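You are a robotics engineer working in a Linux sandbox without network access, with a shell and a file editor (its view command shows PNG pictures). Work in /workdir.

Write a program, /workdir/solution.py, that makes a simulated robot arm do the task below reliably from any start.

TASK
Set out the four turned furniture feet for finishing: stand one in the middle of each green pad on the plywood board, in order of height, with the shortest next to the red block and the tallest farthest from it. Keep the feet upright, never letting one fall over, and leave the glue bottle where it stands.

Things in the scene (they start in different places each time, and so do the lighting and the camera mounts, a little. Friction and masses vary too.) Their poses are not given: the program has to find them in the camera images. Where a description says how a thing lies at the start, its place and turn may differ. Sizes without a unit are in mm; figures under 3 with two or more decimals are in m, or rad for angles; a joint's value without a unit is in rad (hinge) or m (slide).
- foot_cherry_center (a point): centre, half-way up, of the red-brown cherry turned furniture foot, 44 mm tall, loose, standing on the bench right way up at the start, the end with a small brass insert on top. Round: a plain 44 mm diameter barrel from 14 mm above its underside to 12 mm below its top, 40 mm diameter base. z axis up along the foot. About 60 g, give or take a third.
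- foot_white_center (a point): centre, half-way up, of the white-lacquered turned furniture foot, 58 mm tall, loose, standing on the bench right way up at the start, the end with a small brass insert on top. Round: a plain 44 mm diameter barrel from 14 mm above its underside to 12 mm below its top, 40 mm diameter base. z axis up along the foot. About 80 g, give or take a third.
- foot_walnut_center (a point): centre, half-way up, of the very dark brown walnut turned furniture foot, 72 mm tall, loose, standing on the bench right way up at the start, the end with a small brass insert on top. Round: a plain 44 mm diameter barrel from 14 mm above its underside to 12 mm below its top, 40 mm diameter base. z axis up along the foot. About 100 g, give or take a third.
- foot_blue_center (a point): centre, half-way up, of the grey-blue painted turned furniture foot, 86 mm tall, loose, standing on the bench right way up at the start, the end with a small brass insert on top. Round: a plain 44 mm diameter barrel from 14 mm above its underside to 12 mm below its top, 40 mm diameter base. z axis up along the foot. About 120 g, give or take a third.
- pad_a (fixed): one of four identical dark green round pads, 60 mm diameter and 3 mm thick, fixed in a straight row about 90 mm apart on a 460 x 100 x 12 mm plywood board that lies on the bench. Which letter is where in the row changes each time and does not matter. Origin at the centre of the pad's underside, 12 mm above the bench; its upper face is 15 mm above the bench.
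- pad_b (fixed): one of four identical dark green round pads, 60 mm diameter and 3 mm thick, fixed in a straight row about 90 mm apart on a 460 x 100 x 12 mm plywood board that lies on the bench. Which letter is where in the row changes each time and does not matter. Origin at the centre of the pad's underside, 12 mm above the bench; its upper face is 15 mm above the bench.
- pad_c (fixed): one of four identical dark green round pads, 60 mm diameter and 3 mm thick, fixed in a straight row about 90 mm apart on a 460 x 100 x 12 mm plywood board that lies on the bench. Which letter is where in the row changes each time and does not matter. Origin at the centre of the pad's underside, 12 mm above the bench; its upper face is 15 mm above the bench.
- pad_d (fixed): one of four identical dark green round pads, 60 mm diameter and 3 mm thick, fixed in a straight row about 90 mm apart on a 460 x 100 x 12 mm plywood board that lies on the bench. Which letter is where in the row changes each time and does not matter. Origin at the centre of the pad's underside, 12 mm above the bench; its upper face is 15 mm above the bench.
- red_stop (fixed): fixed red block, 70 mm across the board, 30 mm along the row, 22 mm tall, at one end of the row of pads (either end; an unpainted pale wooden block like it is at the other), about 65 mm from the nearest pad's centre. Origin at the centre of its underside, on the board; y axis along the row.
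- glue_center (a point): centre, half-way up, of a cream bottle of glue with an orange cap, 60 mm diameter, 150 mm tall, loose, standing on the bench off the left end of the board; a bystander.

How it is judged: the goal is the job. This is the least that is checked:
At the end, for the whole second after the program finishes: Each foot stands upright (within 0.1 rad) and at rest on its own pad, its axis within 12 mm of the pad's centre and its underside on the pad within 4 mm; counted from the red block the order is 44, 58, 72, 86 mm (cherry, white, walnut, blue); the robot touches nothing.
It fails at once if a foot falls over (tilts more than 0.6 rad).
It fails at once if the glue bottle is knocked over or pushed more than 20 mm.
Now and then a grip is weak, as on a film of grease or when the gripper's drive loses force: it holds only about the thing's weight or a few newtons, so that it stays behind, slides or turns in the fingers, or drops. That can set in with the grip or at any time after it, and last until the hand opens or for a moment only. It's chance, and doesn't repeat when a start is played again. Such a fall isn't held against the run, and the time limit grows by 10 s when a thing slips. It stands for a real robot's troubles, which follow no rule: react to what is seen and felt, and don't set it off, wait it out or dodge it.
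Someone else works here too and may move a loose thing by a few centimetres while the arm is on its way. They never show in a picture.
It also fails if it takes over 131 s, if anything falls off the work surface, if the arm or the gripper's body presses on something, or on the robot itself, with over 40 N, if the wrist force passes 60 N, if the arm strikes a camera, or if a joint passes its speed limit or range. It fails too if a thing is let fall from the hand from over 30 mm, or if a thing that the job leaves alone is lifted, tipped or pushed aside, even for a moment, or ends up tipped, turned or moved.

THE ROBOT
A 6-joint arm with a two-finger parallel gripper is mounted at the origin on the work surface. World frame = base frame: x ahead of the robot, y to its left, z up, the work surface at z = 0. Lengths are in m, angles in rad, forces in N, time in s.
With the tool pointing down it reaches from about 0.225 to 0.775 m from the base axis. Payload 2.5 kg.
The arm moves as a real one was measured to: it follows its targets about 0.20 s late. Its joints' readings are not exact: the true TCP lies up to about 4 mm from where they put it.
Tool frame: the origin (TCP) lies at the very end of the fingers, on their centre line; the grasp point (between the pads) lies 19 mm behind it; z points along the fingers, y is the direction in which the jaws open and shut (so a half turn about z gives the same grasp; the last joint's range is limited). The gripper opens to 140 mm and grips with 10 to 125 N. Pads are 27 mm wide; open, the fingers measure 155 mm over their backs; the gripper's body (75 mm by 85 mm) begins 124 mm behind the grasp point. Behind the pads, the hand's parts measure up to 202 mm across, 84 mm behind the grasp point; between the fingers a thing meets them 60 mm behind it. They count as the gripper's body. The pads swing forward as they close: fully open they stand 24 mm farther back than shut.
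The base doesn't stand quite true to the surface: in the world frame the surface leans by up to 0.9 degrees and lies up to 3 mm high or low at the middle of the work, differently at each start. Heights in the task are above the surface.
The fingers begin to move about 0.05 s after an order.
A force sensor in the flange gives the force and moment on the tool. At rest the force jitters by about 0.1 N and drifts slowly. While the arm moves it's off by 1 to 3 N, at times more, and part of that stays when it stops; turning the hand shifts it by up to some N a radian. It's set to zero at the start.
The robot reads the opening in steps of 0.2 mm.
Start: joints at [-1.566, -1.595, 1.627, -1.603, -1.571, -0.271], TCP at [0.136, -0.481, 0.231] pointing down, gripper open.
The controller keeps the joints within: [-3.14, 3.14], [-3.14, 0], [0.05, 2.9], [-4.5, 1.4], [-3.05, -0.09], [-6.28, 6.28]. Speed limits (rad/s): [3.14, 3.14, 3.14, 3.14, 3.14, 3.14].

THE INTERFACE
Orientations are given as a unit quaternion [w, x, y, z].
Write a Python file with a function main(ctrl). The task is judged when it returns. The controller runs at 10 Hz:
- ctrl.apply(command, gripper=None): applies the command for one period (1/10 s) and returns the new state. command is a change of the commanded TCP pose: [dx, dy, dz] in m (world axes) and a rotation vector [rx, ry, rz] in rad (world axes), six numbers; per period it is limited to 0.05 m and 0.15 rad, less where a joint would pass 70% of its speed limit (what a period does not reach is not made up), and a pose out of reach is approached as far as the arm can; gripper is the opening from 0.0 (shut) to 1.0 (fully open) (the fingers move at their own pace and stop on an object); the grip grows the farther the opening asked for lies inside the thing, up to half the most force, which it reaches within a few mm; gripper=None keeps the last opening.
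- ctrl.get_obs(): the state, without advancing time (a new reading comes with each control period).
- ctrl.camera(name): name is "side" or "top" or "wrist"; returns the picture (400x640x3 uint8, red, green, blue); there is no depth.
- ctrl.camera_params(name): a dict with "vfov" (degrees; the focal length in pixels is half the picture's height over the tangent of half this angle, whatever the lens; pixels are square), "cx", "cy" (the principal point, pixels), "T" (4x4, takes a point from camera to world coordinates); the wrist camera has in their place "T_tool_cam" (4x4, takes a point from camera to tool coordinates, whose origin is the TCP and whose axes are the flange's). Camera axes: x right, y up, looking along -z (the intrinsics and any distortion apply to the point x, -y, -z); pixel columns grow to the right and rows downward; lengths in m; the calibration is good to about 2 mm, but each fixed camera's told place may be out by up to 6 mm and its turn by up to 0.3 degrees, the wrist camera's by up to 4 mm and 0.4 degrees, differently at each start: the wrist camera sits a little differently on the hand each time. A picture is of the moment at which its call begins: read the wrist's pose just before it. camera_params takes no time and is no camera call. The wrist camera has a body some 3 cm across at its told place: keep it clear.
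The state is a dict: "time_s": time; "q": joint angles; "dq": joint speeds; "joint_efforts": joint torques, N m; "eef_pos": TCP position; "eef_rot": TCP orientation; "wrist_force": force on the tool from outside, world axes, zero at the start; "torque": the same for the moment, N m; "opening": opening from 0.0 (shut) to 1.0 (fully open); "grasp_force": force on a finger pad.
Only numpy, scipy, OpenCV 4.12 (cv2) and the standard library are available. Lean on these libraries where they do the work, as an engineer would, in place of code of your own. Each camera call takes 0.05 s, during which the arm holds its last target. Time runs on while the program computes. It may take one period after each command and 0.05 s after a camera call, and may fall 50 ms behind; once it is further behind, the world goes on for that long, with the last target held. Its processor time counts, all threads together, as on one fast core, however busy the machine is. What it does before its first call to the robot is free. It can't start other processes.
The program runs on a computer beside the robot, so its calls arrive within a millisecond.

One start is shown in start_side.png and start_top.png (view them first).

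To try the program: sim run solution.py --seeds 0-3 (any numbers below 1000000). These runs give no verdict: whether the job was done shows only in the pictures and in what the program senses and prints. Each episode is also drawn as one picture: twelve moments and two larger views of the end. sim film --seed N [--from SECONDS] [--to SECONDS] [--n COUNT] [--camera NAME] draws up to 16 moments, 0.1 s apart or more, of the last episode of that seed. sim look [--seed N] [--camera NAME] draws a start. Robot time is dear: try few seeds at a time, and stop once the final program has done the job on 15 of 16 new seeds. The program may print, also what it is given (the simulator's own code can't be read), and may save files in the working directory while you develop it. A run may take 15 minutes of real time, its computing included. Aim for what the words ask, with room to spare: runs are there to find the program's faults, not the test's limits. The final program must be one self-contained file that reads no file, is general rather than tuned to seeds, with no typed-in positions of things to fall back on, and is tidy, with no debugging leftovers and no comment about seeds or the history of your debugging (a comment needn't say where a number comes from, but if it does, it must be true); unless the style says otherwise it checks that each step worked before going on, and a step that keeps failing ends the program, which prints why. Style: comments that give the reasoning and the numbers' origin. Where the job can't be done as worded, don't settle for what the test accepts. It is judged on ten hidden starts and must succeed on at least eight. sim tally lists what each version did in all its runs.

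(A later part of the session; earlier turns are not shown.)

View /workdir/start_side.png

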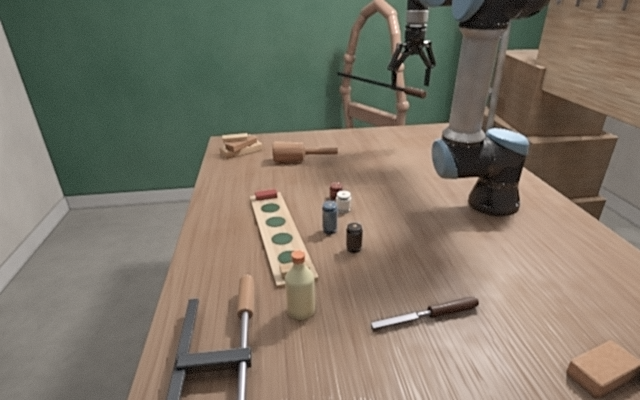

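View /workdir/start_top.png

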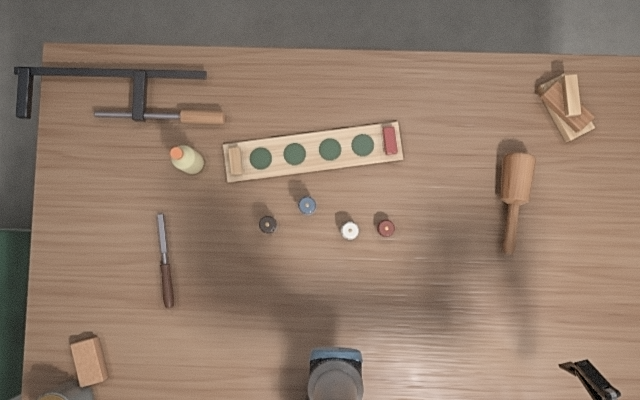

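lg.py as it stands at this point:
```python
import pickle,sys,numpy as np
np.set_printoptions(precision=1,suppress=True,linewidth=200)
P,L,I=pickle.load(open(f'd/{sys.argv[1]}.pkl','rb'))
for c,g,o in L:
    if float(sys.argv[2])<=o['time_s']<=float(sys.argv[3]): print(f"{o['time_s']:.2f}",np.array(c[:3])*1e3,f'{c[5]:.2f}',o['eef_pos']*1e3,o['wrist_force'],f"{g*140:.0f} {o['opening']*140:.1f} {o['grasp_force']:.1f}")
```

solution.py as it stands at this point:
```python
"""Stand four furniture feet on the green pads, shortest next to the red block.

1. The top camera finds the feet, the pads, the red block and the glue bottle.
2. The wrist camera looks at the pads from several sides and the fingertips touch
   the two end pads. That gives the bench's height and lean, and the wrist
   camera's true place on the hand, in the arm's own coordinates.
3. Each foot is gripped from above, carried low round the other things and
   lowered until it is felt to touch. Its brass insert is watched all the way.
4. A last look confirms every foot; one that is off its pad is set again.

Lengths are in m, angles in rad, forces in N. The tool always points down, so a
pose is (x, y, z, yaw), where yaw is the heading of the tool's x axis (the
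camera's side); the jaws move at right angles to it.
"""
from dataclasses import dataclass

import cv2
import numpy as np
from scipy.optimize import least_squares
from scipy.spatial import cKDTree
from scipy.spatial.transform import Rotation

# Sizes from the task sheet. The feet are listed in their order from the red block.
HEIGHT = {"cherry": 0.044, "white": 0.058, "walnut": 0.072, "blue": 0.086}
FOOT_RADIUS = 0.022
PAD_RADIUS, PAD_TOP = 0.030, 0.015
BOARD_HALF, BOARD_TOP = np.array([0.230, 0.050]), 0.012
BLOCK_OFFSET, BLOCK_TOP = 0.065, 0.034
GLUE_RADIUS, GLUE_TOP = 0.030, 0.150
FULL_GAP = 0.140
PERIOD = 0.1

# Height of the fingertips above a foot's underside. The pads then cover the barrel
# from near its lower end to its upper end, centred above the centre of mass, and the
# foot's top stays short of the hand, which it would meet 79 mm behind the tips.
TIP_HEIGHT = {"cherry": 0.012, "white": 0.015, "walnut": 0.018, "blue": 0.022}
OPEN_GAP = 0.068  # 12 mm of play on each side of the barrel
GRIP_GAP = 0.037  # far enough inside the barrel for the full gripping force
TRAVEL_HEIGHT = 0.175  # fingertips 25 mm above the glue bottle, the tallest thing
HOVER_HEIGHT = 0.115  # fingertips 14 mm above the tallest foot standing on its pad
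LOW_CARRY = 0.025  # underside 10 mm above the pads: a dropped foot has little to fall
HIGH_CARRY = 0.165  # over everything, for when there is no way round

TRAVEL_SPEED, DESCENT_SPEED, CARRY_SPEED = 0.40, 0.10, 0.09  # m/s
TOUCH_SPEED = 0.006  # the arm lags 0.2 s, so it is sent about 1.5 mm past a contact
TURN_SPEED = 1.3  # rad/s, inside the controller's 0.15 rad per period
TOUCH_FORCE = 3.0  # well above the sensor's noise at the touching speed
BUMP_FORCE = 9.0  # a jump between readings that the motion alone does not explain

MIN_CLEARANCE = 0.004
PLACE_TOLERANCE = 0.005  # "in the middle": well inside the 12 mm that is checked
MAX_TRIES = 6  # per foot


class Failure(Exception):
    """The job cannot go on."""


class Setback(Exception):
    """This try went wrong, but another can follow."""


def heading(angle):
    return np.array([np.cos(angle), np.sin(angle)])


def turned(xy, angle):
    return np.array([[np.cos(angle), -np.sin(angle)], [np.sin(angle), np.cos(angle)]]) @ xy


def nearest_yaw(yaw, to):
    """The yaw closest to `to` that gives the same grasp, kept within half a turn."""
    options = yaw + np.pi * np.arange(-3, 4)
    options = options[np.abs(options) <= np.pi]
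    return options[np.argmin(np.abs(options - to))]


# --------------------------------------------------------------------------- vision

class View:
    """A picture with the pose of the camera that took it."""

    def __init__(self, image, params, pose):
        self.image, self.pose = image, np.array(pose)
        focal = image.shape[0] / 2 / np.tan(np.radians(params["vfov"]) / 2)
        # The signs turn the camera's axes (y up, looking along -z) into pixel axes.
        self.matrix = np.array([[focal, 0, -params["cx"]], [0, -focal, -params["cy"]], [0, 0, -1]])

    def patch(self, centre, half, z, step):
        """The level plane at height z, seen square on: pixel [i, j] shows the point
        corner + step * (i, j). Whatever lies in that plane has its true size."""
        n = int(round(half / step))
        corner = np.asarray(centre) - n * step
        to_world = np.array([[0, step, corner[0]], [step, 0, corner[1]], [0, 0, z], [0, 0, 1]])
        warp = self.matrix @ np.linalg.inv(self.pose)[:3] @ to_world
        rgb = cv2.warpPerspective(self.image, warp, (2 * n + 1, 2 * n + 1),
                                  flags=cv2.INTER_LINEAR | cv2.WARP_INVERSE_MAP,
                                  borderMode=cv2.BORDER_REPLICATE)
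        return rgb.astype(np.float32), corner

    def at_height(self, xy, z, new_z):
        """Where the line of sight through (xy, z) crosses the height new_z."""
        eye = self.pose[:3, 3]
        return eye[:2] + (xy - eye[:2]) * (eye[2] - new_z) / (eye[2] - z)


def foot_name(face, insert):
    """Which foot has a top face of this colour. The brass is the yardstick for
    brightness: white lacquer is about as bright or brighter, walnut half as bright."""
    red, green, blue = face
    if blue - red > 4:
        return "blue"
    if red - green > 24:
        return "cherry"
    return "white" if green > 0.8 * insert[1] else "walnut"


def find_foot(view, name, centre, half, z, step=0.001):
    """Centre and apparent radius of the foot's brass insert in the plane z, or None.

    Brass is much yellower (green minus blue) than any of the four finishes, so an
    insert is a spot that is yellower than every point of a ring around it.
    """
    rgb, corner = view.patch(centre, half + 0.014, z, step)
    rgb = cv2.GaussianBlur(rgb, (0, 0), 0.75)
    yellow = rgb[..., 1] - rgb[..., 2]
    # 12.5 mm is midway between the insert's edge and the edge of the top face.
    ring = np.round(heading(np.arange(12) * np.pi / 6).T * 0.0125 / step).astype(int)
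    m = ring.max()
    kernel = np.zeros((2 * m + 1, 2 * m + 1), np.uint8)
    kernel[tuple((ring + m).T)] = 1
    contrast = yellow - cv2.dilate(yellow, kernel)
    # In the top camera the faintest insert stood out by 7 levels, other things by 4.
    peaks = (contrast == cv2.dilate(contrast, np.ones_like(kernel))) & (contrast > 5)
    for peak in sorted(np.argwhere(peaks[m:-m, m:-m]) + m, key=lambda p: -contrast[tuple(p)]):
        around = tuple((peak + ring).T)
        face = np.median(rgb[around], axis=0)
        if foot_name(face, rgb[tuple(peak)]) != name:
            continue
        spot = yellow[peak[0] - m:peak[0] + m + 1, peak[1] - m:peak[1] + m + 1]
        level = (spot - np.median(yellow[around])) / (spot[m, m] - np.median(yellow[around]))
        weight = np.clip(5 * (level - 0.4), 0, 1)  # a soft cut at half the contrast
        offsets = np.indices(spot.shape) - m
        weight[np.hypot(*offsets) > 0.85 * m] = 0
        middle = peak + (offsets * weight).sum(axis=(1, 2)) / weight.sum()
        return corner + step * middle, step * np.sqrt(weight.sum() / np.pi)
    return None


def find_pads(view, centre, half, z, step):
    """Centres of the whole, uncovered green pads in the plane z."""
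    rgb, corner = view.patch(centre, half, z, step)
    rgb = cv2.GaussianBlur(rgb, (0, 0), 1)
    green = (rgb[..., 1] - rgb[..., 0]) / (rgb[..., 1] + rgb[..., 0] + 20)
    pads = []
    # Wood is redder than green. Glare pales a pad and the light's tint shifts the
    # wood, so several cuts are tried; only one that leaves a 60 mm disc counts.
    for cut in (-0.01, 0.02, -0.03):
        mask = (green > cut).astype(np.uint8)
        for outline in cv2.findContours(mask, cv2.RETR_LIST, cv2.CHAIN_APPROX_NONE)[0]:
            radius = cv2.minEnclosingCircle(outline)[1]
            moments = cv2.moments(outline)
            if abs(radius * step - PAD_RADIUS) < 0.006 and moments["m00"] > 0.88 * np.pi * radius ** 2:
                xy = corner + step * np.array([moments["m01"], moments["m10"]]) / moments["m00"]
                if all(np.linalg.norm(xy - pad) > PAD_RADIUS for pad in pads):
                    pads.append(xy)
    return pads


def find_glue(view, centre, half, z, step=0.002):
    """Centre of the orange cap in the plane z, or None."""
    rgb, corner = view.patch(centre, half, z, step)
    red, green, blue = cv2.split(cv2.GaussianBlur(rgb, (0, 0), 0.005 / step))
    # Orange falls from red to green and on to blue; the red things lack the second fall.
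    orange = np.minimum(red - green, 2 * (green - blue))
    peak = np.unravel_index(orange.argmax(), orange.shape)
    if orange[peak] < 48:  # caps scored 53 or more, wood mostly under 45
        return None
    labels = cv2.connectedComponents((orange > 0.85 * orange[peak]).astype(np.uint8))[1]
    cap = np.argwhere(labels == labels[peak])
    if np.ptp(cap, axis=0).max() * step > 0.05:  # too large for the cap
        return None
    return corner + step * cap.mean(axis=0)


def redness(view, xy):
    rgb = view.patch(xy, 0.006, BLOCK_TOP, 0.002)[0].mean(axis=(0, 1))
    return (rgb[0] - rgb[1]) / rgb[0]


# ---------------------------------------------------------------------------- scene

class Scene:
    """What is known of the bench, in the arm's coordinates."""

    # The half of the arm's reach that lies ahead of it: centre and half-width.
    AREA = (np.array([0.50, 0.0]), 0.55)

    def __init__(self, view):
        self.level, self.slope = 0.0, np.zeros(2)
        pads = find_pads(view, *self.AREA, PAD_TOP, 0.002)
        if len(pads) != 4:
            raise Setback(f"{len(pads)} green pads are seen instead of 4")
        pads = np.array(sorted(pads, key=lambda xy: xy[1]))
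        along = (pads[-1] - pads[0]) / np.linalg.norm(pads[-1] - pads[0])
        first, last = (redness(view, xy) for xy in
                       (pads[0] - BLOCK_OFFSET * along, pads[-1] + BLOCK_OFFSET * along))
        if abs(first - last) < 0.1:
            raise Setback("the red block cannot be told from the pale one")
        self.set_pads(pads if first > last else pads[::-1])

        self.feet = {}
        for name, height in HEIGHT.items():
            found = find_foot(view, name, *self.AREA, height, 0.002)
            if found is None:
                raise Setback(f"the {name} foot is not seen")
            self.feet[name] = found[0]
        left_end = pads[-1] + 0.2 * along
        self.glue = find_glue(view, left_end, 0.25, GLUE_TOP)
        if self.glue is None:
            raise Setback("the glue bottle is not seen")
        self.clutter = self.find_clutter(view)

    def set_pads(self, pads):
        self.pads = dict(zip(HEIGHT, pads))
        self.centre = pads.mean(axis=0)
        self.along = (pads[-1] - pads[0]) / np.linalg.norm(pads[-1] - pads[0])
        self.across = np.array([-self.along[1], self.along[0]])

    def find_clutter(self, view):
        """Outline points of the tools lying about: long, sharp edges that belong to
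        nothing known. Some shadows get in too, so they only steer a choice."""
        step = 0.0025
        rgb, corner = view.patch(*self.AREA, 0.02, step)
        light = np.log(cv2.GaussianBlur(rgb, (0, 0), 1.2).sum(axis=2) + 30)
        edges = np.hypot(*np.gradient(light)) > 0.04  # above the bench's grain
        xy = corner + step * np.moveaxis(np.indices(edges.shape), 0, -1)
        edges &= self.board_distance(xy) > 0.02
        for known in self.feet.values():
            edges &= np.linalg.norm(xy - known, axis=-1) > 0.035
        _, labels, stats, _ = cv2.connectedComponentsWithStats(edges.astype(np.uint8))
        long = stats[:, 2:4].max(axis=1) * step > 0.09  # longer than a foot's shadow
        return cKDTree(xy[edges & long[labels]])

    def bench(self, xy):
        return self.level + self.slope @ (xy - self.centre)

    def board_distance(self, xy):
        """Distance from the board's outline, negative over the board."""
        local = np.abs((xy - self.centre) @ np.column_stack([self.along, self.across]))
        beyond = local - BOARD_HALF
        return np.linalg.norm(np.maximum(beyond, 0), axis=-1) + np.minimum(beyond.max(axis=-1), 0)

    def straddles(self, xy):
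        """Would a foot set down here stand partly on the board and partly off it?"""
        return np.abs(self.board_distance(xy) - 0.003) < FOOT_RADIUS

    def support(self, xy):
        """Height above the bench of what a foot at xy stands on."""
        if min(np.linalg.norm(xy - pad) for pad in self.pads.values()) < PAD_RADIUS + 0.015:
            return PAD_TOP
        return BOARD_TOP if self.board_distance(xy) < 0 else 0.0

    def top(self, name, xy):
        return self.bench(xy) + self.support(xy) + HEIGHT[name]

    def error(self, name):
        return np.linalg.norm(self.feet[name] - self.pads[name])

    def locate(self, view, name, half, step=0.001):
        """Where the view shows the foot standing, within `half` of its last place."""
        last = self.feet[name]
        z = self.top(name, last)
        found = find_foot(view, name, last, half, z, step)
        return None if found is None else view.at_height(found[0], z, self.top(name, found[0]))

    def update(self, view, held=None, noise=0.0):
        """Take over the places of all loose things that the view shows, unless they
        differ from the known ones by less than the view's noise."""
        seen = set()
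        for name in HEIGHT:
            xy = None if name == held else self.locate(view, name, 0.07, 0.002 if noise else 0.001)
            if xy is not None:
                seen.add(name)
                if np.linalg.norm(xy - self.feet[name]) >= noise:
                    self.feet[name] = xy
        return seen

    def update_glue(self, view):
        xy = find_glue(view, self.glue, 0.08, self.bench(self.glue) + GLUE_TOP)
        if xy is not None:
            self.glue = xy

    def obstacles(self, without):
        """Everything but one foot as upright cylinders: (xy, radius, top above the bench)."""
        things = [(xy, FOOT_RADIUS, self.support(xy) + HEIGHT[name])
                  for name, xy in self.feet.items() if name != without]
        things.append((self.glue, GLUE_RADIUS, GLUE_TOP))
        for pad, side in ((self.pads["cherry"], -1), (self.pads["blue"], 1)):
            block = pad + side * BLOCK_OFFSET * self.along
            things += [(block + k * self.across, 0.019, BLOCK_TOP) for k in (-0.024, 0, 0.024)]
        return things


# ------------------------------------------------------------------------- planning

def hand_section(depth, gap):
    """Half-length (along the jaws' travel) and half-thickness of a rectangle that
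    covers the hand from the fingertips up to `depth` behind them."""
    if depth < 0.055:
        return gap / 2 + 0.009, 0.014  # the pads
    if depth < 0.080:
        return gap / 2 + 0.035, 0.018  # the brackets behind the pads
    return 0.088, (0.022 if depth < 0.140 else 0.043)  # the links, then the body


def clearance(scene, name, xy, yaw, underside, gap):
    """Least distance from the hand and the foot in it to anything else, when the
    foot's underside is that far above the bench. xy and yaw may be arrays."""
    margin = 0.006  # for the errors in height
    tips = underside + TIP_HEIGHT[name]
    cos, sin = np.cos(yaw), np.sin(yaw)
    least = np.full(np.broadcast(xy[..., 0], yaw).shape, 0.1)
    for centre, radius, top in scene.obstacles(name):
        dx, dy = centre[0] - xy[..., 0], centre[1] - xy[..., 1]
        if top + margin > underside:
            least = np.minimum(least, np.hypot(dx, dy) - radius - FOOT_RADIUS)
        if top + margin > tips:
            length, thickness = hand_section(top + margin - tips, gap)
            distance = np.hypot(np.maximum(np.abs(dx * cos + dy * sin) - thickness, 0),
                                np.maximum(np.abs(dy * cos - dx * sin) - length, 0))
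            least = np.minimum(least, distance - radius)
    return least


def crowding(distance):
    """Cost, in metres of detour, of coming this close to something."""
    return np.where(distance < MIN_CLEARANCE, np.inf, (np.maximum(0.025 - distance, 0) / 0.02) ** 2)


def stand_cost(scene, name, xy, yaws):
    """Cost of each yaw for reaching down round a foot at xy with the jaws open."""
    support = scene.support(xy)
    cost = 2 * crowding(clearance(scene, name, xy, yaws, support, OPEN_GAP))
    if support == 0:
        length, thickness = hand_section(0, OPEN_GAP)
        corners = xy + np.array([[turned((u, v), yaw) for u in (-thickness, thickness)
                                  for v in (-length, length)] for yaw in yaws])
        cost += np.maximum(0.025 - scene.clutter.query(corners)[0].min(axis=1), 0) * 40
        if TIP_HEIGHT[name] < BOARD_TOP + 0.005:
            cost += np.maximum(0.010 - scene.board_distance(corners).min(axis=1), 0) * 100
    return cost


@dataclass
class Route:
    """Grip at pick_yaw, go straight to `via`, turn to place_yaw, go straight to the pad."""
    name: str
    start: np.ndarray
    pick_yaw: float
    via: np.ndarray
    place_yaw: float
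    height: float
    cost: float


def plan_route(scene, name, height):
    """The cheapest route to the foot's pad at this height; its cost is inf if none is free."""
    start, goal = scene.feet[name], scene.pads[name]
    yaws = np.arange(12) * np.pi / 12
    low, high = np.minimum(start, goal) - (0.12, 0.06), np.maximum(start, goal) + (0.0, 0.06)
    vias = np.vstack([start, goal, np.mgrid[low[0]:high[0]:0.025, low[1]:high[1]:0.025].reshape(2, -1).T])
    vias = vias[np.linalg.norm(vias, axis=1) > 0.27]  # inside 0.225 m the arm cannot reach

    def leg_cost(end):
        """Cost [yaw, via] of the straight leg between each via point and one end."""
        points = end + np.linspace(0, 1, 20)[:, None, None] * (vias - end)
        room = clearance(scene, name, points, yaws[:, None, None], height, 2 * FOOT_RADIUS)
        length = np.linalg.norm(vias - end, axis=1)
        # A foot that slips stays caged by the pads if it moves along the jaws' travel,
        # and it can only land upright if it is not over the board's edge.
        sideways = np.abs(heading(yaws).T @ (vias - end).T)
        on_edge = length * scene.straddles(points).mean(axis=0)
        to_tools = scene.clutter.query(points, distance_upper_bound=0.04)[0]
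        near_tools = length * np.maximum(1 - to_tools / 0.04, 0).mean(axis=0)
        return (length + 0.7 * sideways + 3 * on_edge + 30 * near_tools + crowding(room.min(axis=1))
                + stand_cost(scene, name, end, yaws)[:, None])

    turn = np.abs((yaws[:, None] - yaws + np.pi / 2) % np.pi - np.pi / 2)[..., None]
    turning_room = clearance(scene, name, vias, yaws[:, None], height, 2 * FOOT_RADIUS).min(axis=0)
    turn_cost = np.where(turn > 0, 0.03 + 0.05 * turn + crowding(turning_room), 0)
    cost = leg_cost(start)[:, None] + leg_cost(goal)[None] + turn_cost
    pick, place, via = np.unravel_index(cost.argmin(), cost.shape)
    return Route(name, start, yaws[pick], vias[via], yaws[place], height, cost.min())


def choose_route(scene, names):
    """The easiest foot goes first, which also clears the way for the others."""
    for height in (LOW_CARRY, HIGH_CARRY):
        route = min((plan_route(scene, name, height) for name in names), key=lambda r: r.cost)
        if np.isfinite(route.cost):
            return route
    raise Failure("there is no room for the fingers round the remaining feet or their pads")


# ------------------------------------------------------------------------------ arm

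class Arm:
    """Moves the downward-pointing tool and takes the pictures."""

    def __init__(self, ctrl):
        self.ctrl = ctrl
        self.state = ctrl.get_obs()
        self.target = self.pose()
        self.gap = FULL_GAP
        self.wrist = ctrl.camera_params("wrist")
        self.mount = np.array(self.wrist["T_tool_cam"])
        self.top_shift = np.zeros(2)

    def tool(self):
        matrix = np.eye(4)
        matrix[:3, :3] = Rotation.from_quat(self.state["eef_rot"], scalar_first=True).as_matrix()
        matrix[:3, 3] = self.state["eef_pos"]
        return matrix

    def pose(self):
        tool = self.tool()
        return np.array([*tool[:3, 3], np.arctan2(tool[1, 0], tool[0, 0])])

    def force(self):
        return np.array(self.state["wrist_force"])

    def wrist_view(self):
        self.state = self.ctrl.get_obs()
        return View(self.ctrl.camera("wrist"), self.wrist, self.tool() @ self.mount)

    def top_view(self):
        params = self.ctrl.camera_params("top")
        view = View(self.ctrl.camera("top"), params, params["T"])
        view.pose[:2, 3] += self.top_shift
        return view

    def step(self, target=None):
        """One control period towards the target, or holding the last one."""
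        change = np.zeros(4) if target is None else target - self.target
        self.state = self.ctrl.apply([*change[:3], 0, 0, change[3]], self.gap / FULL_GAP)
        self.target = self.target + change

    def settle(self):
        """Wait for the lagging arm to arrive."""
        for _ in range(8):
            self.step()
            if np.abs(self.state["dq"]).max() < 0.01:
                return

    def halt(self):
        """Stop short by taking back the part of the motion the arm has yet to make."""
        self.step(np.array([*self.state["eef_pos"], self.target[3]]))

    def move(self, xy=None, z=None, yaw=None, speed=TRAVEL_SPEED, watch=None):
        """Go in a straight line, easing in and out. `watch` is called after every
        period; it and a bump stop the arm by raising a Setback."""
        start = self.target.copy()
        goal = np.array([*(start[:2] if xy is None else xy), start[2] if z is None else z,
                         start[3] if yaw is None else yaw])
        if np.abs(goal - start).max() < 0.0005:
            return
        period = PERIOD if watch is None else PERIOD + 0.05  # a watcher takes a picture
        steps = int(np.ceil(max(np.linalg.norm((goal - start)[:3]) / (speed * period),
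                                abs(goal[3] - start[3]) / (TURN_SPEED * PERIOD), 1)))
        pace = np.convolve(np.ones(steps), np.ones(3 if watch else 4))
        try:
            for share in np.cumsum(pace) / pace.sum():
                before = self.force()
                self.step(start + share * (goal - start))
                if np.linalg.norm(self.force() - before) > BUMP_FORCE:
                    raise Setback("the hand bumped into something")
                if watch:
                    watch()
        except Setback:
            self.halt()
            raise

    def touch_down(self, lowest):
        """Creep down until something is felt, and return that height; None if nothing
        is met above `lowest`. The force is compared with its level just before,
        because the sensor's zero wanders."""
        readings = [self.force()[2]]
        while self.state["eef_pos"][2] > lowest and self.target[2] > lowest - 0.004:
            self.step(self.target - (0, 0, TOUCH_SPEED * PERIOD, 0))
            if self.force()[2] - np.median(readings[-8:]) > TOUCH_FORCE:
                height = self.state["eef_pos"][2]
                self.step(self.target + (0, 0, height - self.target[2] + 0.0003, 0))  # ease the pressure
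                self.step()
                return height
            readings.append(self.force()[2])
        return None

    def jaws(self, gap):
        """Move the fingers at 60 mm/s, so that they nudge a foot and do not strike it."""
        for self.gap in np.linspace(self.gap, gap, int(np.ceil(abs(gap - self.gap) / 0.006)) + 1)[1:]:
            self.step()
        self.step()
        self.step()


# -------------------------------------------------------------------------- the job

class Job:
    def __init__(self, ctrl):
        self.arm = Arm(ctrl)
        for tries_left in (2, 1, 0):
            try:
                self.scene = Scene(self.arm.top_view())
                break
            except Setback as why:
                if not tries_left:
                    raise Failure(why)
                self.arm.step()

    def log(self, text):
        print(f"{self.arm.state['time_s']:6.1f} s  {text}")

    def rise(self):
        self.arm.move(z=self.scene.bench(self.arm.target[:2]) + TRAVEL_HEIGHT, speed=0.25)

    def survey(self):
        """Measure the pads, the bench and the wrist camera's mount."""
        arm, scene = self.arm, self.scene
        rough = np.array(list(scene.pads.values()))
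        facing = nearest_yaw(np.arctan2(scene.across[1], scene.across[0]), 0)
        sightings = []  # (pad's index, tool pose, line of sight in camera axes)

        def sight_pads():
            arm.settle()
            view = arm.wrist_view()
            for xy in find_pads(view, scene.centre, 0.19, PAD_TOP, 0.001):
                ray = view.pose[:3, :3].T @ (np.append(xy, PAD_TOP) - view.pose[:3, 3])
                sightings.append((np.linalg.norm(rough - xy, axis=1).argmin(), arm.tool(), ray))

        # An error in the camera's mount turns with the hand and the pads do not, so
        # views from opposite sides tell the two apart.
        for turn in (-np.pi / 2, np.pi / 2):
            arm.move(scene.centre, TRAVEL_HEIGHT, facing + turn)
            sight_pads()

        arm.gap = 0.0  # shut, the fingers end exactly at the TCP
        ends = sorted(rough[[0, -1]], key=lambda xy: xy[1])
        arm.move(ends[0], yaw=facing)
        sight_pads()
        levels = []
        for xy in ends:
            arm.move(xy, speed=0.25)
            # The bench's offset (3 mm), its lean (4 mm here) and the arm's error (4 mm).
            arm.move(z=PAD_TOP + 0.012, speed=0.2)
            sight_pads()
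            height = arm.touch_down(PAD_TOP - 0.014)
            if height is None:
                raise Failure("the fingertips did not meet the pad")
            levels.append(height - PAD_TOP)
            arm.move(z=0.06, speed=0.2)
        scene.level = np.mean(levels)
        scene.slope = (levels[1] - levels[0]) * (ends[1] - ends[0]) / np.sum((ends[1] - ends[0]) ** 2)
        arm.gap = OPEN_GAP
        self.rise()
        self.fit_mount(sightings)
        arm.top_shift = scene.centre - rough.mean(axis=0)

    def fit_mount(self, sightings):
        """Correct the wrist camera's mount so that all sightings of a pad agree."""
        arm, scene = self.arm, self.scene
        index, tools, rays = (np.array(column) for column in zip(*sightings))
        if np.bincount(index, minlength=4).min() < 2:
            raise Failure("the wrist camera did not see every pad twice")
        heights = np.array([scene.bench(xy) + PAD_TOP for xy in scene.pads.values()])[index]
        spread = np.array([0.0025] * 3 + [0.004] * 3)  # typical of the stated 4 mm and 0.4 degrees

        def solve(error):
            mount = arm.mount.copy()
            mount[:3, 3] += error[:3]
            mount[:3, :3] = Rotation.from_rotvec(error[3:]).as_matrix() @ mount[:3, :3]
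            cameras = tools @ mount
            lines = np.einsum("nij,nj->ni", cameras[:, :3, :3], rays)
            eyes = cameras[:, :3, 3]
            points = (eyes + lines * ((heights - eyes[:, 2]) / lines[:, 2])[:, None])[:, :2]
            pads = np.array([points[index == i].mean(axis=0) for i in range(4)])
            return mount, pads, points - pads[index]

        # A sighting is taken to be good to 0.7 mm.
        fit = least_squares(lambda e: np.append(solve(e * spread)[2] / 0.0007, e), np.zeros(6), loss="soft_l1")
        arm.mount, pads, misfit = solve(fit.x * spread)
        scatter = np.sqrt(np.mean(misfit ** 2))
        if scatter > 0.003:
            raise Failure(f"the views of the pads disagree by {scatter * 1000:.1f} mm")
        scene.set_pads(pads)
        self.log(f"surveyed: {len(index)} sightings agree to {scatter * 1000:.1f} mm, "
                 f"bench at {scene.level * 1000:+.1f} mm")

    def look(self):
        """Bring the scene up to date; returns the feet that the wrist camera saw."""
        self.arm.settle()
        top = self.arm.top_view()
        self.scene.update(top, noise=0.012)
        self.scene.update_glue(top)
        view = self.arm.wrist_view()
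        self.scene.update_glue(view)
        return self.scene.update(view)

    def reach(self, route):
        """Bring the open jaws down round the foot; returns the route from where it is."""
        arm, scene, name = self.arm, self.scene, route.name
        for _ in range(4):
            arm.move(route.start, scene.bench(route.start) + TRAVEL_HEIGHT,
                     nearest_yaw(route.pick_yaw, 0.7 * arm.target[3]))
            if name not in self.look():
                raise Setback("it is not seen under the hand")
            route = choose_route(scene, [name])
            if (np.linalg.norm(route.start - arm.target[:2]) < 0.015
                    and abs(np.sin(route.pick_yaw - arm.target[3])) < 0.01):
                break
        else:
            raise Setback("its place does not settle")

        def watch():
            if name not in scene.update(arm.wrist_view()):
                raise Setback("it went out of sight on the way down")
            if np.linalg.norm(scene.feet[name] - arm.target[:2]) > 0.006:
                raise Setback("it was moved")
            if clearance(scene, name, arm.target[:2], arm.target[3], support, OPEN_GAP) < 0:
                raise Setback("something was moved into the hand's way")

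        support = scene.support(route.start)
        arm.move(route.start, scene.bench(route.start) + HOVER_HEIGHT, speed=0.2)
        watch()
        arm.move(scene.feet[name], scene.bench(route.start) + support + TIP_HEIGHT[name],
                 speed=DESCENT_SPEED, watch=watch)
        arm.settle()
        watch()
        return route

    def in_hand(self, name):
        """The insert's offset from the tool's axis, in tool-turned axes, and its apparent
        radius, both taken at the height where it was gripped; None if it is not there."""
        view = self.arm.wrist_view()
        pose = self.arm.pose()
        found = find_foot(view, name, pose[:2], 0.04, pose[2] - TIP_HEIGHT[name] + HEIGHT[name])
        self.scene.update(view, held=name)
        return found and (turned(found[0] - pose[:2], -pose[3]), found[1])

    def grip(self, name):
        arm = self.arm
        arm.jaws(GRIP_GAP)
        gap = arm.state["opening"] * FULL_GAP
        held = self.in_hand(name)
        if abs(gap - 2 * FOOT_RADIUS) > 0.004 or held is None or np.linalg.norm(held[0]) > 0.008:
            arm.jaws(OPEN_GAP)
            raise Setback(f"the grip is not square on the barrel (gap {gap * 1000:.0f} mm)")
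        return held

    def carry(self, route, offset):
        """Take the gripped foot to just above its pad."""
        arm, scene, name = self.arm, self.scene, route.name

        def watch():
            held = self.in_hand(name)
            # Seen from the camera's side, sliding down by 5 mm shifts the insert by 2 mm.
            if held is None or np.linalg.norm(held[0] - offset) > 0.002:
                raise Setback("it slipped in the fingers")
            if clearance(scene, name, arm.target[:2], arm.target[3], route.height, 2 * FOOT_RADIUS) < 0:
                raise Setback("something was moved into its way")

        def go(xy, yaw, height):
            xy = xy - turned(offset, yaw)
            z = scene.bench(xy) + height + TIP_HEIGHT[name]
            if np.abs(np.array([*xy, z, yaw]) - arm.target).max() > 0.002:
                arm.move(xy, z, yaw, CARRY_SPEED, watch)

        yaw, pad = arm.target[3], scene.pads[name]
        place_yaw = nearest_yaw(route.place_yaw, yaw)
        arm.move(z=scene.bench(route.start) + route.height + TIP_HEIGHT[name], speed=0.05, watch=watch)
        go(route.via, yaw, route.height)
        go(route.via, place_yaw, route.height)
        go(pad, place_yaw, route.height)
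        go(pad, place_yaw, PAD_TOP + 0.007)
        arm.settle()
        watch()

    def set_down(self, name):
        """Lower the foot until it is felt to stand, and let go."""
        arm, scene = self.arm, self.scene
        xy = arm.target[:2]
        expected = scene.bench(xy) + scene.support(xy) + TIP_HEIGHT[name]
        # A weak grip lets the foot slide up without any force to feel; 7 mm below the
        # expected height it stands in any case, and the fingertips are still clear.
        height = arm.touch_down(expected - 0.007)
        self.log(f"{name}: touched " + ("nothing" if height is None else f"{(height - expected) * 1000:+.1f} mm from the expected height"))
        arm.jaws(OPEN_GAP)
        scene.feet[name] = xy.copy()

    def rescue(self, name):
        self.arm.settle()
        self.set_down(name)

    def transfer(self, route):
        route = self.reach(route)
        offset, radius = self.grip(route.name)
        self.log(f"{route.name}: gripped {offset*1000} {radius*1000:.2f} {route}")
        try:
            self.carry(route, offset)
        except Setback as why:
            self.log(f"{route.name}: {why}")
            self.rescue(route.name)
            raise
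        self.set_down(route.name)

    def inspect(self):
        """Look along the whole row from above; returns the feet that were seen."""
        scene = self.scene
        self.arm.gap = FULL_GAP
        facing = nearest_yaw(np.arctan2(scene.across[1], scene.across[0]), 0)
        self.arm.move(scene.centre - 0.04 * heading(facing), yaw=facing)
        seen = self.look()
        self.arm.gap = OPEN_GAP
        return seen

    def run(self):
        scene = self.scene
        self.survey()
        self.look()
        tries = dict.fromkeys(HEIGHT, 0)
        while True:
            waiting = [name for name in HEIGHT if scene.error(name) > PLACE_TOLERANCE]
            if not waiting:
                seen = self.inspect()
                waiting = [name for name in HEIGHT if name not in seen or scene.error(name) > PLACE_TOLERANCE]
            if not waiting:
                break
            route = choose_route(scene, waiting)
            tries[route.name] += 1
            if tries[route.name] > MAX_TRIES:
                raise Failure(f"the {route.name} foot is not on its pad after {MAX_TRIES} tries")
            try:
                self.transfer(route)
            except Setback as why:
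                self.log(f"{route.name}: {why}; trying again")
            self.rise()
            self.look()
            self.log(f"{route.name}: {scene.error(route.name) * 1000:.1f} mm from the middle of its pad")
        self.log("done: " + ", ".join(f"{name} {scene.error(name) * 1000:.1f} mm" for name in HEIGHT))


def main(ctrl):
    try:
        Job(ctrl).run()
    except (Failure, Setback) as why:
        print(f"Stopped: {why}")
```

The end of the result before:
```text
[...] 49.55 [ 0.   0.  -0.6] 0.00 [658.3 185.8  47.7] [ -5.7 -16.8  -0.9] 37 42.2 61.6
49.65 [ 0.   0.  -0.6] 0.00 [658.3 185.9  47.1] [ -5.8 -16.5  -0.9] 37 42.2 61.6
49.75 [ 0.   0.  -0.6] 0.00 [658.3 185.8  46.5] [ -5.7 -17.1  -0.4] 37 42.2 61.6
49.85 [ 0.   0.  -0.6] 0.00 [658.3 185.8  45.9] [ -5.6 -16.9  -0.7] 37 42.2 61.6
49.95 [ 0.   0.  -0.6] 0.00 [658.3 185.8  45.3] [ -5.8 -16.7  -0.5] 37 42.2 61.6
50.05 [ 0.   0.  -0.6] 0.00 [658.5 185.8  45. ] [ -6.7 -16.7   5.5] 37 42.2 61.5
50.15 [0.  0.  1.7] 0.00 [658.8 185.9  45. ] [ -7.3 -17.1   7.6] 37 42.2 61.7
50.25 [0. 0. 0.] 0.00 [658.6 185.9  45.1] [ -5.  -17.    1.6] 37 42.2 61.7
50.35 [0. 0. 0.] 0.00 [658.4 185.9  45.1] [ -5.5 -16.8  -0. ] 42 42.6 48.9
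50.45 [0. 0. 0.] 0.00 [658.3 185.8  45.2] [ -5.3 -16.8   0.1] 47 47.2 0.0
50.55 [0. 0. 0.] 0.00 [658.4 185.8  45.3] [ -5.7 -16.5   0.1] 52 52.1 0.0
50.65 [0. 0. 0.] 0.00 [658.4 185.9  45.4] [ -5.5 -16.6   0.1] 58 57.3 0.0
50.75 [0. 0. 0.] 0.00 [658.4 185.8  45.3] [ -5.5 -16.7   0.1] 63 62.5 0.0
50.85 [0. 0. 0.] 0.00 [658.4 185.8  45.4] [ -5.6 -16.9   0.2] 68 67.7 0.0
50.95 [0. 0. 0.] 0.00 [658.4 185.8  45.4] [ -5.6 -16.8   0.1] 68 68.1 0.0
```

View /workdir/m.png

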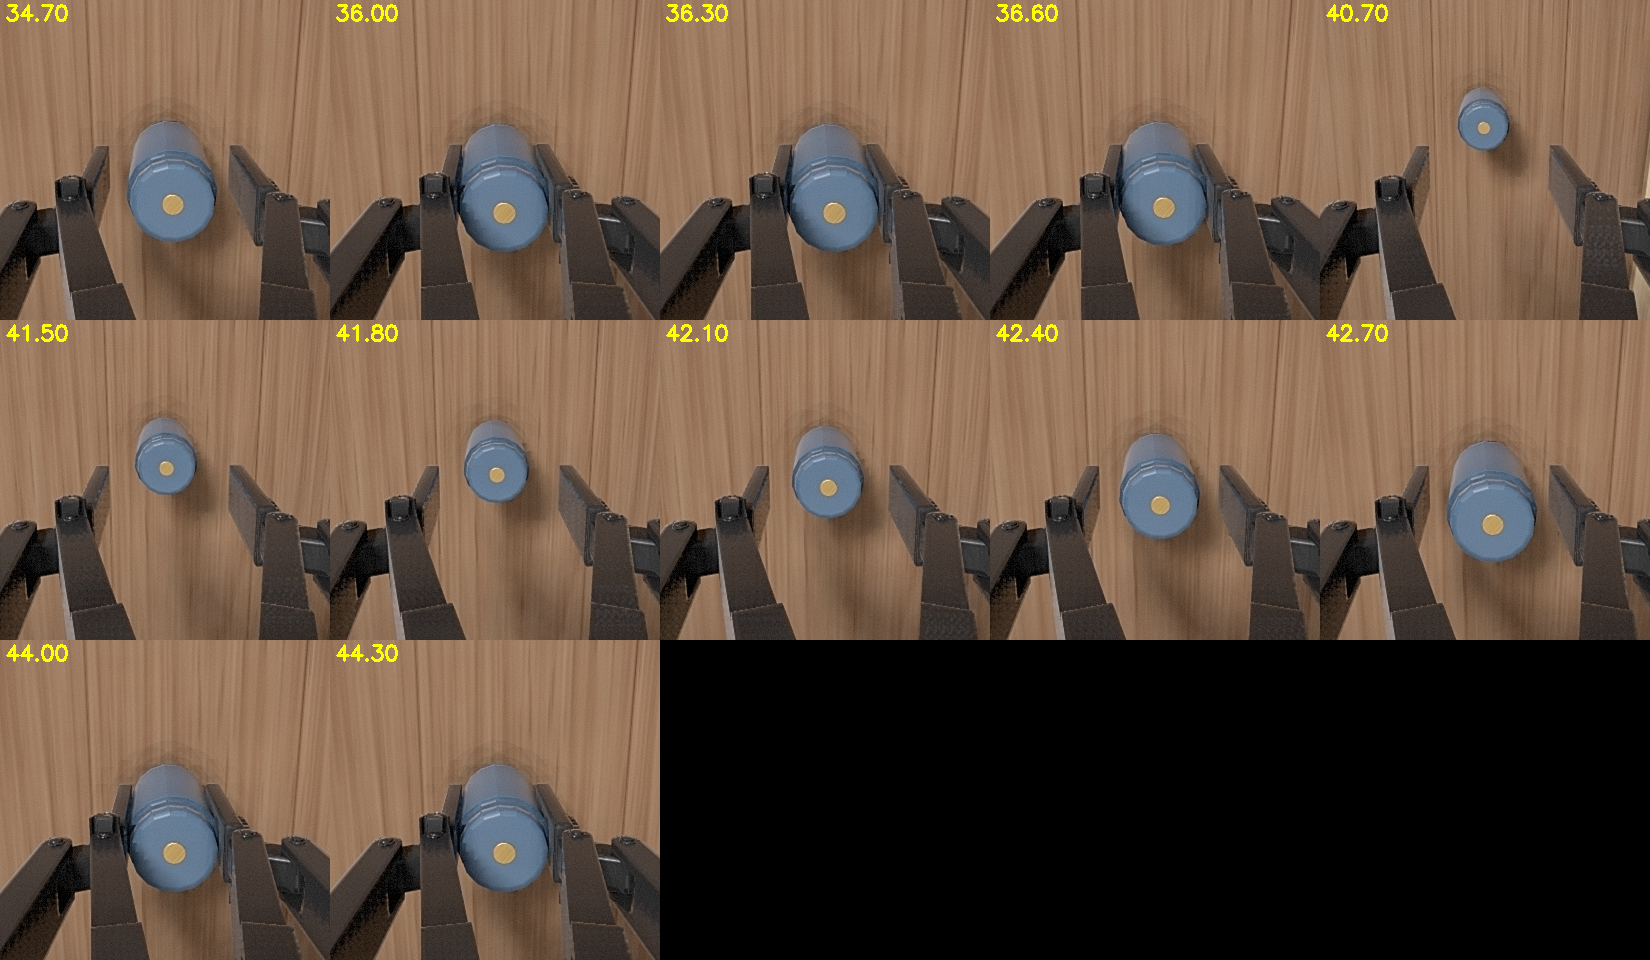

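```bash
cd /workdir; python3 - <<'E'
s=open('solution.py').read()
a=s.index("    def look(self):"); b=s.index("def main(ctrl):")
s=s[:a]+'''    def look(self):
        """Bring the scene up to date; returns the feet that the wrist camera saw."""
        self.arm.settle()
        top = self.arm.top_view()
        self.scene.update(top, coarse=True)
        self.scene.update_glue(top)
        view = self.arm.wrist_view()
        self.scene.update_glue(view)
        return self.scene.update(view)

    def search(self, name):
        """Look farther afield for a foot that is not where it was last seen."""
        for take_view in (self.arm.wrist_view, self.arm.top_view):
            xy = self.scene.locate(take_view(), name, 0.25, coarse=True)
            if xy is not None:
                self.scene.feet[name] = xy
                return

    def hover(self, route):
        """Go above the foot and plan afresh from there, since things may have been
        moved meanwhile. Returns the route that starts right below the hand."""
        arm, scene, name = self.arm, self.scene, route.name
        for _ in range(4):
            arm.move(route.start, scene.bench(route.start) + TRAVEL_HEIGHT,
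                     nearest_yaw(route.pick_yaw, arm.target[3]))
            if name not in self.look():
                self.search(name)
                raise Setback("it is not seen standing under the hand")
            route = choose_route(scene, [name], arm.target[3])
            if (np.linalg.norm(route.start - arm.target[:2]) < 0.015
                    and abs(np.sin(route.pick_yaw - arm.target[3])) < 0.01):
                return route
        raise Setback("its place keeps changing")

    def reach(self, name):
        """Bring the open jaws down round the foot, watching that nothing moves."""
        arm, scene = self.arm, self.scene
        start = scene.feet[name]
        support = scene.support(start)

        def watch():
            if name not in scene.update(arm.wrist_view()):
                raise Setback("it went out of sight on the way down")
            if np.linalg.norm(scene.feet[name] - arm.target[:2]) > OFF_AXIS:
                raise Setback("it was moved")
            if clearance(scene, name, arm.target[:2], arm.target[3], support, OPEN_GAP) < 0:
                raise Setback("something was moved into the hand's way")

        arm.move(start, scene.bench(start) + HOVER_HEIGHT, speed=0.2)
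        watch()
        arm.move(scene.feet[name], scene.bench(start) + support + TIP_HEIGHT[name],
                 speed=DESCENT_SPEED, watch=watch)
        arm.settle()
        watch()

    def in_hand(self, name):
        """Offset of the held foot's insert from the tool's axis, in axes that turn with
        the hand, supposing the foot is at the height where it was gripped. None if the
        insert is not there or the grip is weak."""
        arm = self.arm
        if arm.state["grasp_force"] < FIRM_GRIP:
            return None
        view = arm.wrist_view()
        pose = arm.pose()
        self.scene.update(view, held=name)
        xy = find_foot(view, name, pose[:2], 0.03, pose[2] - TIP_HEIGHT[name] + HEIGHT[name])
        return None if xy is None else turned(xy - pose[:2], -pose[3])

    def grip(self, name):
        """Close on the barrel; returns the foot's offset in the hand."""
        arm = self.arm
        arm.jaws(GRIP_GAP)
        gap, force = arm.state["opening"] * FULL_GAP, arm.state["grasp_force"]
        offset = self.in_hand(name)
        if abs(gap - 2 * FOOT_RADIUS) > 0.004 or offset is None or np.linalg.norm(offset) > OFF_AXIS:
            arm.jaws(OPEN_GAP)
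            raise Setback(f"no firm, centred grip (gap {gap * 1000:.0f} mm, {force:.0f} N)")
        return offset

    def carry(self, route, offset):
        """Take the gripped foot to just above its pad, or set it down on the way if it slips."""
        arm, scene, name = self.arm, self.scene, route.name
        trail = [arm.target.copy()]  # the poses at which the foot was seen to be held

        def check_hold():
            held = self.in_hand(name)
            # The camera looks in from one side, so sliding down by 5 mm, like tilting
            # by 0.1 rad, shifts the insert by about 2 mm.
            if held is None or np.linalg.norm(held - offset) > 0.002:
                raise Setback("the grip weakened or it slipped")
            trail.append(np.append(arm.state["eef_pos"], arm.target[3]))

        def go(place, yaw, height, speed=CARRY_SPEED):
            xy = place - turned(offset, yaw)

            def watch():
                check_hold()
                ahead = np.linspace(arm.target[:2], xy, 30)
                if clearance(scene, name, ahead, arm.target[3], route.height, 2 * FOOT_RADIUS).min() < 0:
                    raise Setback("something was moved into its way")

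            # Going sideways, the pads do not cage a foot that drops but drag it over,
            # by as much as the arm runs on. Going slower keeps that short.
            way = xy - arm.target[:2]
            sideways = abs(heading(yaw) @ way) / max(np.linalg.norm(way), 0.01)
            arm.move(xy, scene.bench(xy) + height + TIP_HEIGHT[name], yaw, speed * (1 - 0.4 * sideways), watch)

        yaw, pad = arm.target[3], scene.pads[name]
        place_yaw = nearest_yaw(route.place_yaw, yaw)
        try:
            go(arm.target[:2] + turned(offset, yaw), yaw, route.height, speed=0.05)
            if np.linalg.norm(route.via - route.start) > 0.001:
                go(route.via, yaw, route.height)
            go(route.via, place_yaw, route.height) if abs(place_yaw - yaw) > 0.01 else None
            go(pad, place_yaw, route.height)
            go(pad, place_yaw, LOW_CARRY)
            arm.settle()
            check_hold()
        except Setback:
            self.put_down_safely(name, trail)
            raise

    def put_down_safely(self, name, trail):
        """Back up to where the foot can stand, and lower it there."""
        arm, scene = self.arm, self.scene
        # If it has dropped, it landed between the last good picture and here.
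        poses = [(arm.target + trail[-1]) / 2] + trail[::-1]
        pose = next((p for p in poses if scene.can_stand(name, p)), trail[0])
        arm.move(pose[:2], yaw=pose[3], speed=0.06, guarded=False)
        arm.settle()
        self.set_down(name)

    def set_down(self, name):
        """Lower the foot until it is felt to stand, and let go."""
        arm, scene = self.arm, self.scene
        xy = arm.target[:2].copy()
        expected = scene.bench(xy) + scene.support(xy) + TIP_HEIGHT[name]
        # A weak grip lets the foot slide up with too little force to feel; 6 mm below
        # the expected height it stands in any case, and the fingertips are still clear.
        height = arm.touch_down(expected - 0.006)
        self.log(f"{name}: touched " + ("nothing" if height is None else f"{(height - expected) * 1000:+.1f} mm from the expected height"))
        arm.jaws(OPEN_GAP)
        scene.feet[name] = xy

    def transfer(self, route):
        """One try at a foot; returns whether it was then seen in the middle of its pad."""
        scene, name = self.scene, route.name
        try:
            route = self.hover(route)
            if scene.error(name) <= PLACE_TOLERANCE:
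                return True
            self.reach(name)
            self.carry(route, self.grip(name))
            self.set_down(name)
        except Setback as why:
            self.log(f"{name}: {why}")
        self.rise()
        placed = name in self.look() and scene.error(name) <= PLACE_TOLERANCE
        self.log(f"{name}: " + ("placed" if placed else "not placed yet"))
        return placed

    def inspect(self):
        """Look along the whole row from above; returns the feet that were seen."""
        arm, scene = self.arm, self.scene
        arm.move(scene.centre - 0.04 * heading(scene.facing), yaw=scene.facing)
        return self.look()

    def run(self):
        scene = self.scene
        self.survey()
        self.look()
        waiting = set(HEIGHT)
        tries = dict.fromkeys(HEIGHT, 0)
        while waiting:
            route = choose_route(scene, [name for name in HEIGHT if name in waiting])
            tries[route.name] += 1
            if tries[route.name] > MAX_TRIES:
                raise Failure(f"the {route.name} foot is not on its pad after {MAX_TRIES} tries")
            if self.transfer(route):
                waiting.remove(route.name)
            if not waiting:
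                waiting = set(HEIGHT) - self.inspect()
            waiting |= {name for name in HEIGHT if scene.error(name) > MOVED_TOLERANCE}
        self.log("done; distances from the pads' middles: "
                 + ", ".join(f"{name} {scene.error(name) * 1000:.1f} mm" for name in HEIGHT))


'''+s[b:]
s=s.replace('''            if np.linalg.norm(route.via - route.start) > 0.001:
                go(route.via, yaw, route.height)
            go(route.via, place_yaw, route.height) if abs(place_yaw - yaw) > 0.01 else None
''','''            go(route.via, yaw, route.height)
            go(route.via, place_yaw, route.height)
''')
s=s.replace("if np.abs(goal - start).max() < 0.0005:","if np.abs(goal - start).max() < 0.001:")
s=s.replace("arm.move(pose[:2], yaw=pose[3], speed=0.06, guarded=False)","arm.move(pose[:2], yaw=pose[3], speed=0.06)")
s=s.replace('''        arm.move(pose[:2], yaw=pose[3], speed=0.06)
        arm.settle()
''','''        try:
            arm.move(pose[:2], yaw=pose[3], speed=0.06)
        except Setback as why:  # blocked: here will have to do
            self.log(f"{name}: {why}")
        arm.settle()
''')
s=s.replace("scene.can_stand(name, p)","not scene.straddles(p[:2])")
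s=s.replace('''        """Would a foot set down here stand partly on the board and partly off it?"""
        return np.abs(self.board_distance(xy) - 0.003) < FOOT_RADIUS''','''        """Would a foot set down here tip off the board's edge? It stands if its middle
        is 10 mm inside the edge, or its barrel is 4 mm clear of it."""
        distance = self.board_distance(xy)
        return (distance > -0.010) & (distance < FOOT_RADIUS + 0.004)''')
a=s.index("    def locate(self"); b=s.index("    def update_glue")
s=s[:a]+'''    def locate(self, view, name, half, coarse=False):
        """Where the view shows the foot standing, within `half` of its last place."""
        last = self.feet[name]
        z = self.top(name, last)
        xy = find_foot(view, name, last, half, z, coarse)
        return None if xy is None else view.at_height(xy, z, self.top(name, xy))

    def update(self, view, held=None, coarse=False):
        """Take over the places of the feet that the view shows, and return their names.
        A coarse view only overrules a known place by more than its own error."""
        seen = set()
        for name in HEIGHT:
            xy = None if name == held else self.locate(view, name, 0.07, coarse)
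            if xy is not None:
                seen.add(name)
                if not coarse or np.linalg.norm(xy - self.feet[name]) > 0.012:
                    self.feet[name] = xy
        return seen

'''+s[b:]
s=s.replace('''def find_foot(view, name, centre, half, z, step=0.001):
    """Centre and apparent radius of the foot's brass insert in the plane z, or None.
''','''def find_foot(view, name, centre, half, z, coarse=False):
    """Centre of the foot's brass insert in the plane z, or None.
''')
s=s.replace('''    rgb, corner = view.patch(centre, half + 0.014, z, step)''','''    step = 0.002 if coarse else 0.001
    rgb, corner = view.patch(centre, half + 0.014, z, step)''')
s=s.replace('''        middle = peak + (offsets * weight).sum(axis=(1, 2)) / weight.sum()
        return corner + step * middle, step * np.sqrt(weight.sum() / np.pi)
''','''        # A whole insert measures 10 mm across; a half-hidden one would mislead.
        if coarse or 0.0040 < step * np.sqrt(weight.sum() / np.pi) < 0.0062:
            return corner + step * (peak + (offsets * weight).sum(axis=(1, 2)) / weight.sum())
''')
s=s.replace('''            found = find_foot(view, name, *self.AREA, height, 0.002)
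            if found is None:
                raise Setback(f"the {name} foot is not seen")
            self.feet[name] = found[0]
''','''            self.feet[name] = find_foot(view, name, *self.AREA, height, coarse=True)
            if self.feet[name] is None:
                raise Setback(f"the {name} foot is not seen")
''')
s=s.replace('''        self.across = np.array([-self.along[1], self.along[0]])
''','''        self.across = np.array([-self.along[1], self.along[0]])
        # The yaw at which the row runs across the wrist camera's picture.
        self.facing = nearest_yaw(np.arctan2(self.across[1], self.across[0]), 0)
''')
s=s.replace('''        facing = nearest_yaw(np.arctan2(scene.across[1], scene.across[0]), 0)
        sightings''','''        facing = scene.facing
        sightings''')
s=s.replace("def plan_route(scene, name, height):","def plan_route(scene, name, height, yaw_now):")
s=s.replace('''    pick, place, via =''','''    if yaw_now is not None:  # a near tie is no reason to turn the hand again
        cost = cost + 0.05 * (np.abs(np.sin(yaws - yaw_now)) > 0.01)[:, None, None]
    pick, place, via =''')
s=s.replace("def choose_route(scene, names):","def choose_route(scene, names, yaw_now=None):").replace("plan_route(scene, name, height) for","plan_route(scene, name, height, yaw_now) for")
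s=s.replace('''PLACE_TOLERANCE = 0.005  # "in the middle": well inside the 12 mm that is checked
''','''OFF_AXIS = 0.006  # a foot may be this far off the tool's axis: half the jaws' play
PLACE_TOLERANCE = 0.004  # "in the middle", as seen from right above the foot
MOVED_TOLERANCE = 0.008  # the same in a slanting view, which is less exact
''')
s=s.replace('''TOUCH_FORCE = 3.0''','''FIRM_GRIP = 30.0  # half of what a sound grip reads
TOUCH_FORCE = 3.0''')
s=s.replace("LOW_CARRY = 0.025  # underside 10 mm","LOW_CARRY = 0.023  # underside 8 mm")
s=s.replace("TOUCH_SPEED = 0.006  # the arm lags 0.2 s, so it is sent about 1.5 mm past a contact","TOUCH_SPEED = 0.007  # the arm lags 0.2 s, so it is sent under 2 mm past a contact")
open('solution.py','w').write(s)
E
cat > t4.py <<'E'
from solution import *; import pickle,sys
np.set_printoptions(precision=3,suppress=True,linewidth=200)
P,L,I=pickle.load(open(f'd/{sys.argv[1]}.pkl','rb'))
sc=None
for n,o,j in I:
    im=cv2.imdecode(j,1)[...,::-1].copy()
    T=np.eye(4);T[:3,:3]=Rotation.from_quat(o['eef_rot'],scalar_first=True).as_matrix();T[:3,3]=o['eef_pos']
    v=View(im,P[n],P[n]['T'] if n=='top' else T@P[n]['T_tool_cam'])
    if sc is None: sc=Scene(v); print(sc.glue)
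    g=find_glue(v,sc.glue,0.08,0.155)
    if g is not None: print(n,round(o['time_s'],1),(g-sc.glue)*1e3)
E
python3 t4.py 53738; cat solution.py rec.txt > dev.py; time sim run dev.py --seeds 5-7
```

```text
[0.631 0.461]
top 0.0 [-0.889 -2.063]
top 17.7 [-0.242 -1.909]
top 19.8 [-0.242 -1.909]
top 30.6 [-0.242 -1.909]
top 32.5 [-0.167 -1.556]
top 40.5 [-0.139 -1.389]
top 40.6 [-0.143 -1.371]
top 52.5 [-0.242 -1.909]
top 54.5 [-0.5   -1.937]
top 67.8 [-0.242 -1.909]
top 69.6 [-0.5   -1.937]
top 82.3 [-0.358 -2.   ]
top 84.9 [-0.242 -1.909]
seed 5: ran (120.07 s, 0.42 s of it while the program computed)
  peaks (forces smoothed over 0.04 s; joint_speed as a share of its limit): {'wrist_N': 11.75, 'joint_speed': 0.64}
  printed:
      18.1 s  surveyed: 13 sightings agree to 0.1 mm, bench at +1.9 mm
      25.0 s  blue: no firm, centred grip (gap 44 mm, 7 N)
      26.6 s  blue: not placed yet
      35.3 s  blue: touched +1.1 mm from the expected height
      37.5 s  blue: placed
      43.6 s  walnut: no firm, centred grip (gap 43 mm, 28 N)
      45.2 s  walnut: not placed yet
      57.3 s  walnut: touched +0.8 mm from the expected height
      59.5 s  walnut: placed
      71.9 s  white: touched +0.6 mm from the expected height
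      72.7 s  white: something was moved into its way
      74.2 s  white: not placed yet
      75.7 s  walnut: it is not seen standing under the hand
      75.9 s  walnut: placed
      78.7 s  white: something was moved into the hand's way
      80.0 s  white: not placed yet
      82.2 s  walnut: it is not seen standing under the hand
      82.4 s  walnut: not placed yet
      92.7 s  white: touched nothing
      93.5 s  white: the grip weakened or it slipped
      95.0 s  white: placed
     110.5 s  cherry: touched +1.3 mm from the expected height
     112.8 s  cherry: placed
     114.9 s  walnut: it is not seen standing under the hand
     115.1 s  walnut: not placed yet
     116.8 s  walnut: it is not seen standing under the hand
     117.0 s  walnut: placed
     118.4 s  done; distances from the pads' middles: cherry 0.4 mm, white 3.2 mm, walnut 0.8 mm, blue 2.3 mm
    rec 53738
seed 6: ran (100.69 s, 0.54 s of it while the program computed)
  peaks (forces smoothed over 0.04 s; joint_speed as a share of its limit): {'wrist_N': 18.4, 'joint_speed': 0.58}
  printed:
      17.4 s  surveyed: 14 sightings agree to 0.1 mm, bench at +4.2 mm
      30.6 s  cherry: touched -0.2 mm from the expected height
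      32.9 s  cherry: placed
      46.4 s  white: touched -0.6 mm from the expected height
      48.6 s  white: placed
      54.8 s  blue: touched -0.0 mm from the expected height
      55.6 s  blue: the grip weakened or it slipped
      57.1 s  blue: not placed yet
      70.2 s  blue: touched -1.3 mm from the expected height
      72.5 s  blue: placed
      78.7 s  walnut: no firm, centred grip (gap 44 mm, 8 N)
      80.2 s  walnut: not placed yet
      95.0 s  walnut: touched -0.3 mm from the expected height
      97.3 s  walnut: placed
      98.9 s  done; distances from the pads' middles: cherry 1.1 mm, white 1.2 mm, walnut 0.9 mm, blue 2.1 mm
    rec 53738
seed 7: ran (86.59 s, 0.54 s of it while the program computed)
  peaks (forces smoothed over 0.04 s; joint_speed as a share of its limit): {'wrist_N': 14.73, 'joint_speed': 0.52}
  printed:
      17.1 s  surveyed: 14 sightings agree to 0.1 mm, bench at +4.5 mm
      28.1 s  cherry: touched +1.8 mm from the expected height
      30.3 s  cherry: placed
      41.6 s  white: touched +2.0 mm from the expected height
      43.9 s  white: placed
      50.1 s  walnut: no firm, centred grip (gap 44 mm, 5 N)
      51.6 s  walnut: not placed yet
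      63.9 s  walnut: touched +3.2 mm from the expected height
      66.2 s  walnut: placed
      80.1 s  blue: touched +1.5 mm from the expected height
      82.3 s  blue: placed
      84.8 s  done; distances from the pads' middles: cherry 1.7 mm, white 0.5 mm, walnut 1.0 mm, blue 2.9 mm
    rec 53738
seed 5 drawn, picture: /workdir/pics/film_6_5.png
seed 6 drawn, picture: /workdir/pics/film_6_6.png
seed 7 drawn, picture: /workdir/pics/film_6_7.png
3 run

real	4m25.008s
user	0m0.035s
sys	0m0.008s
```

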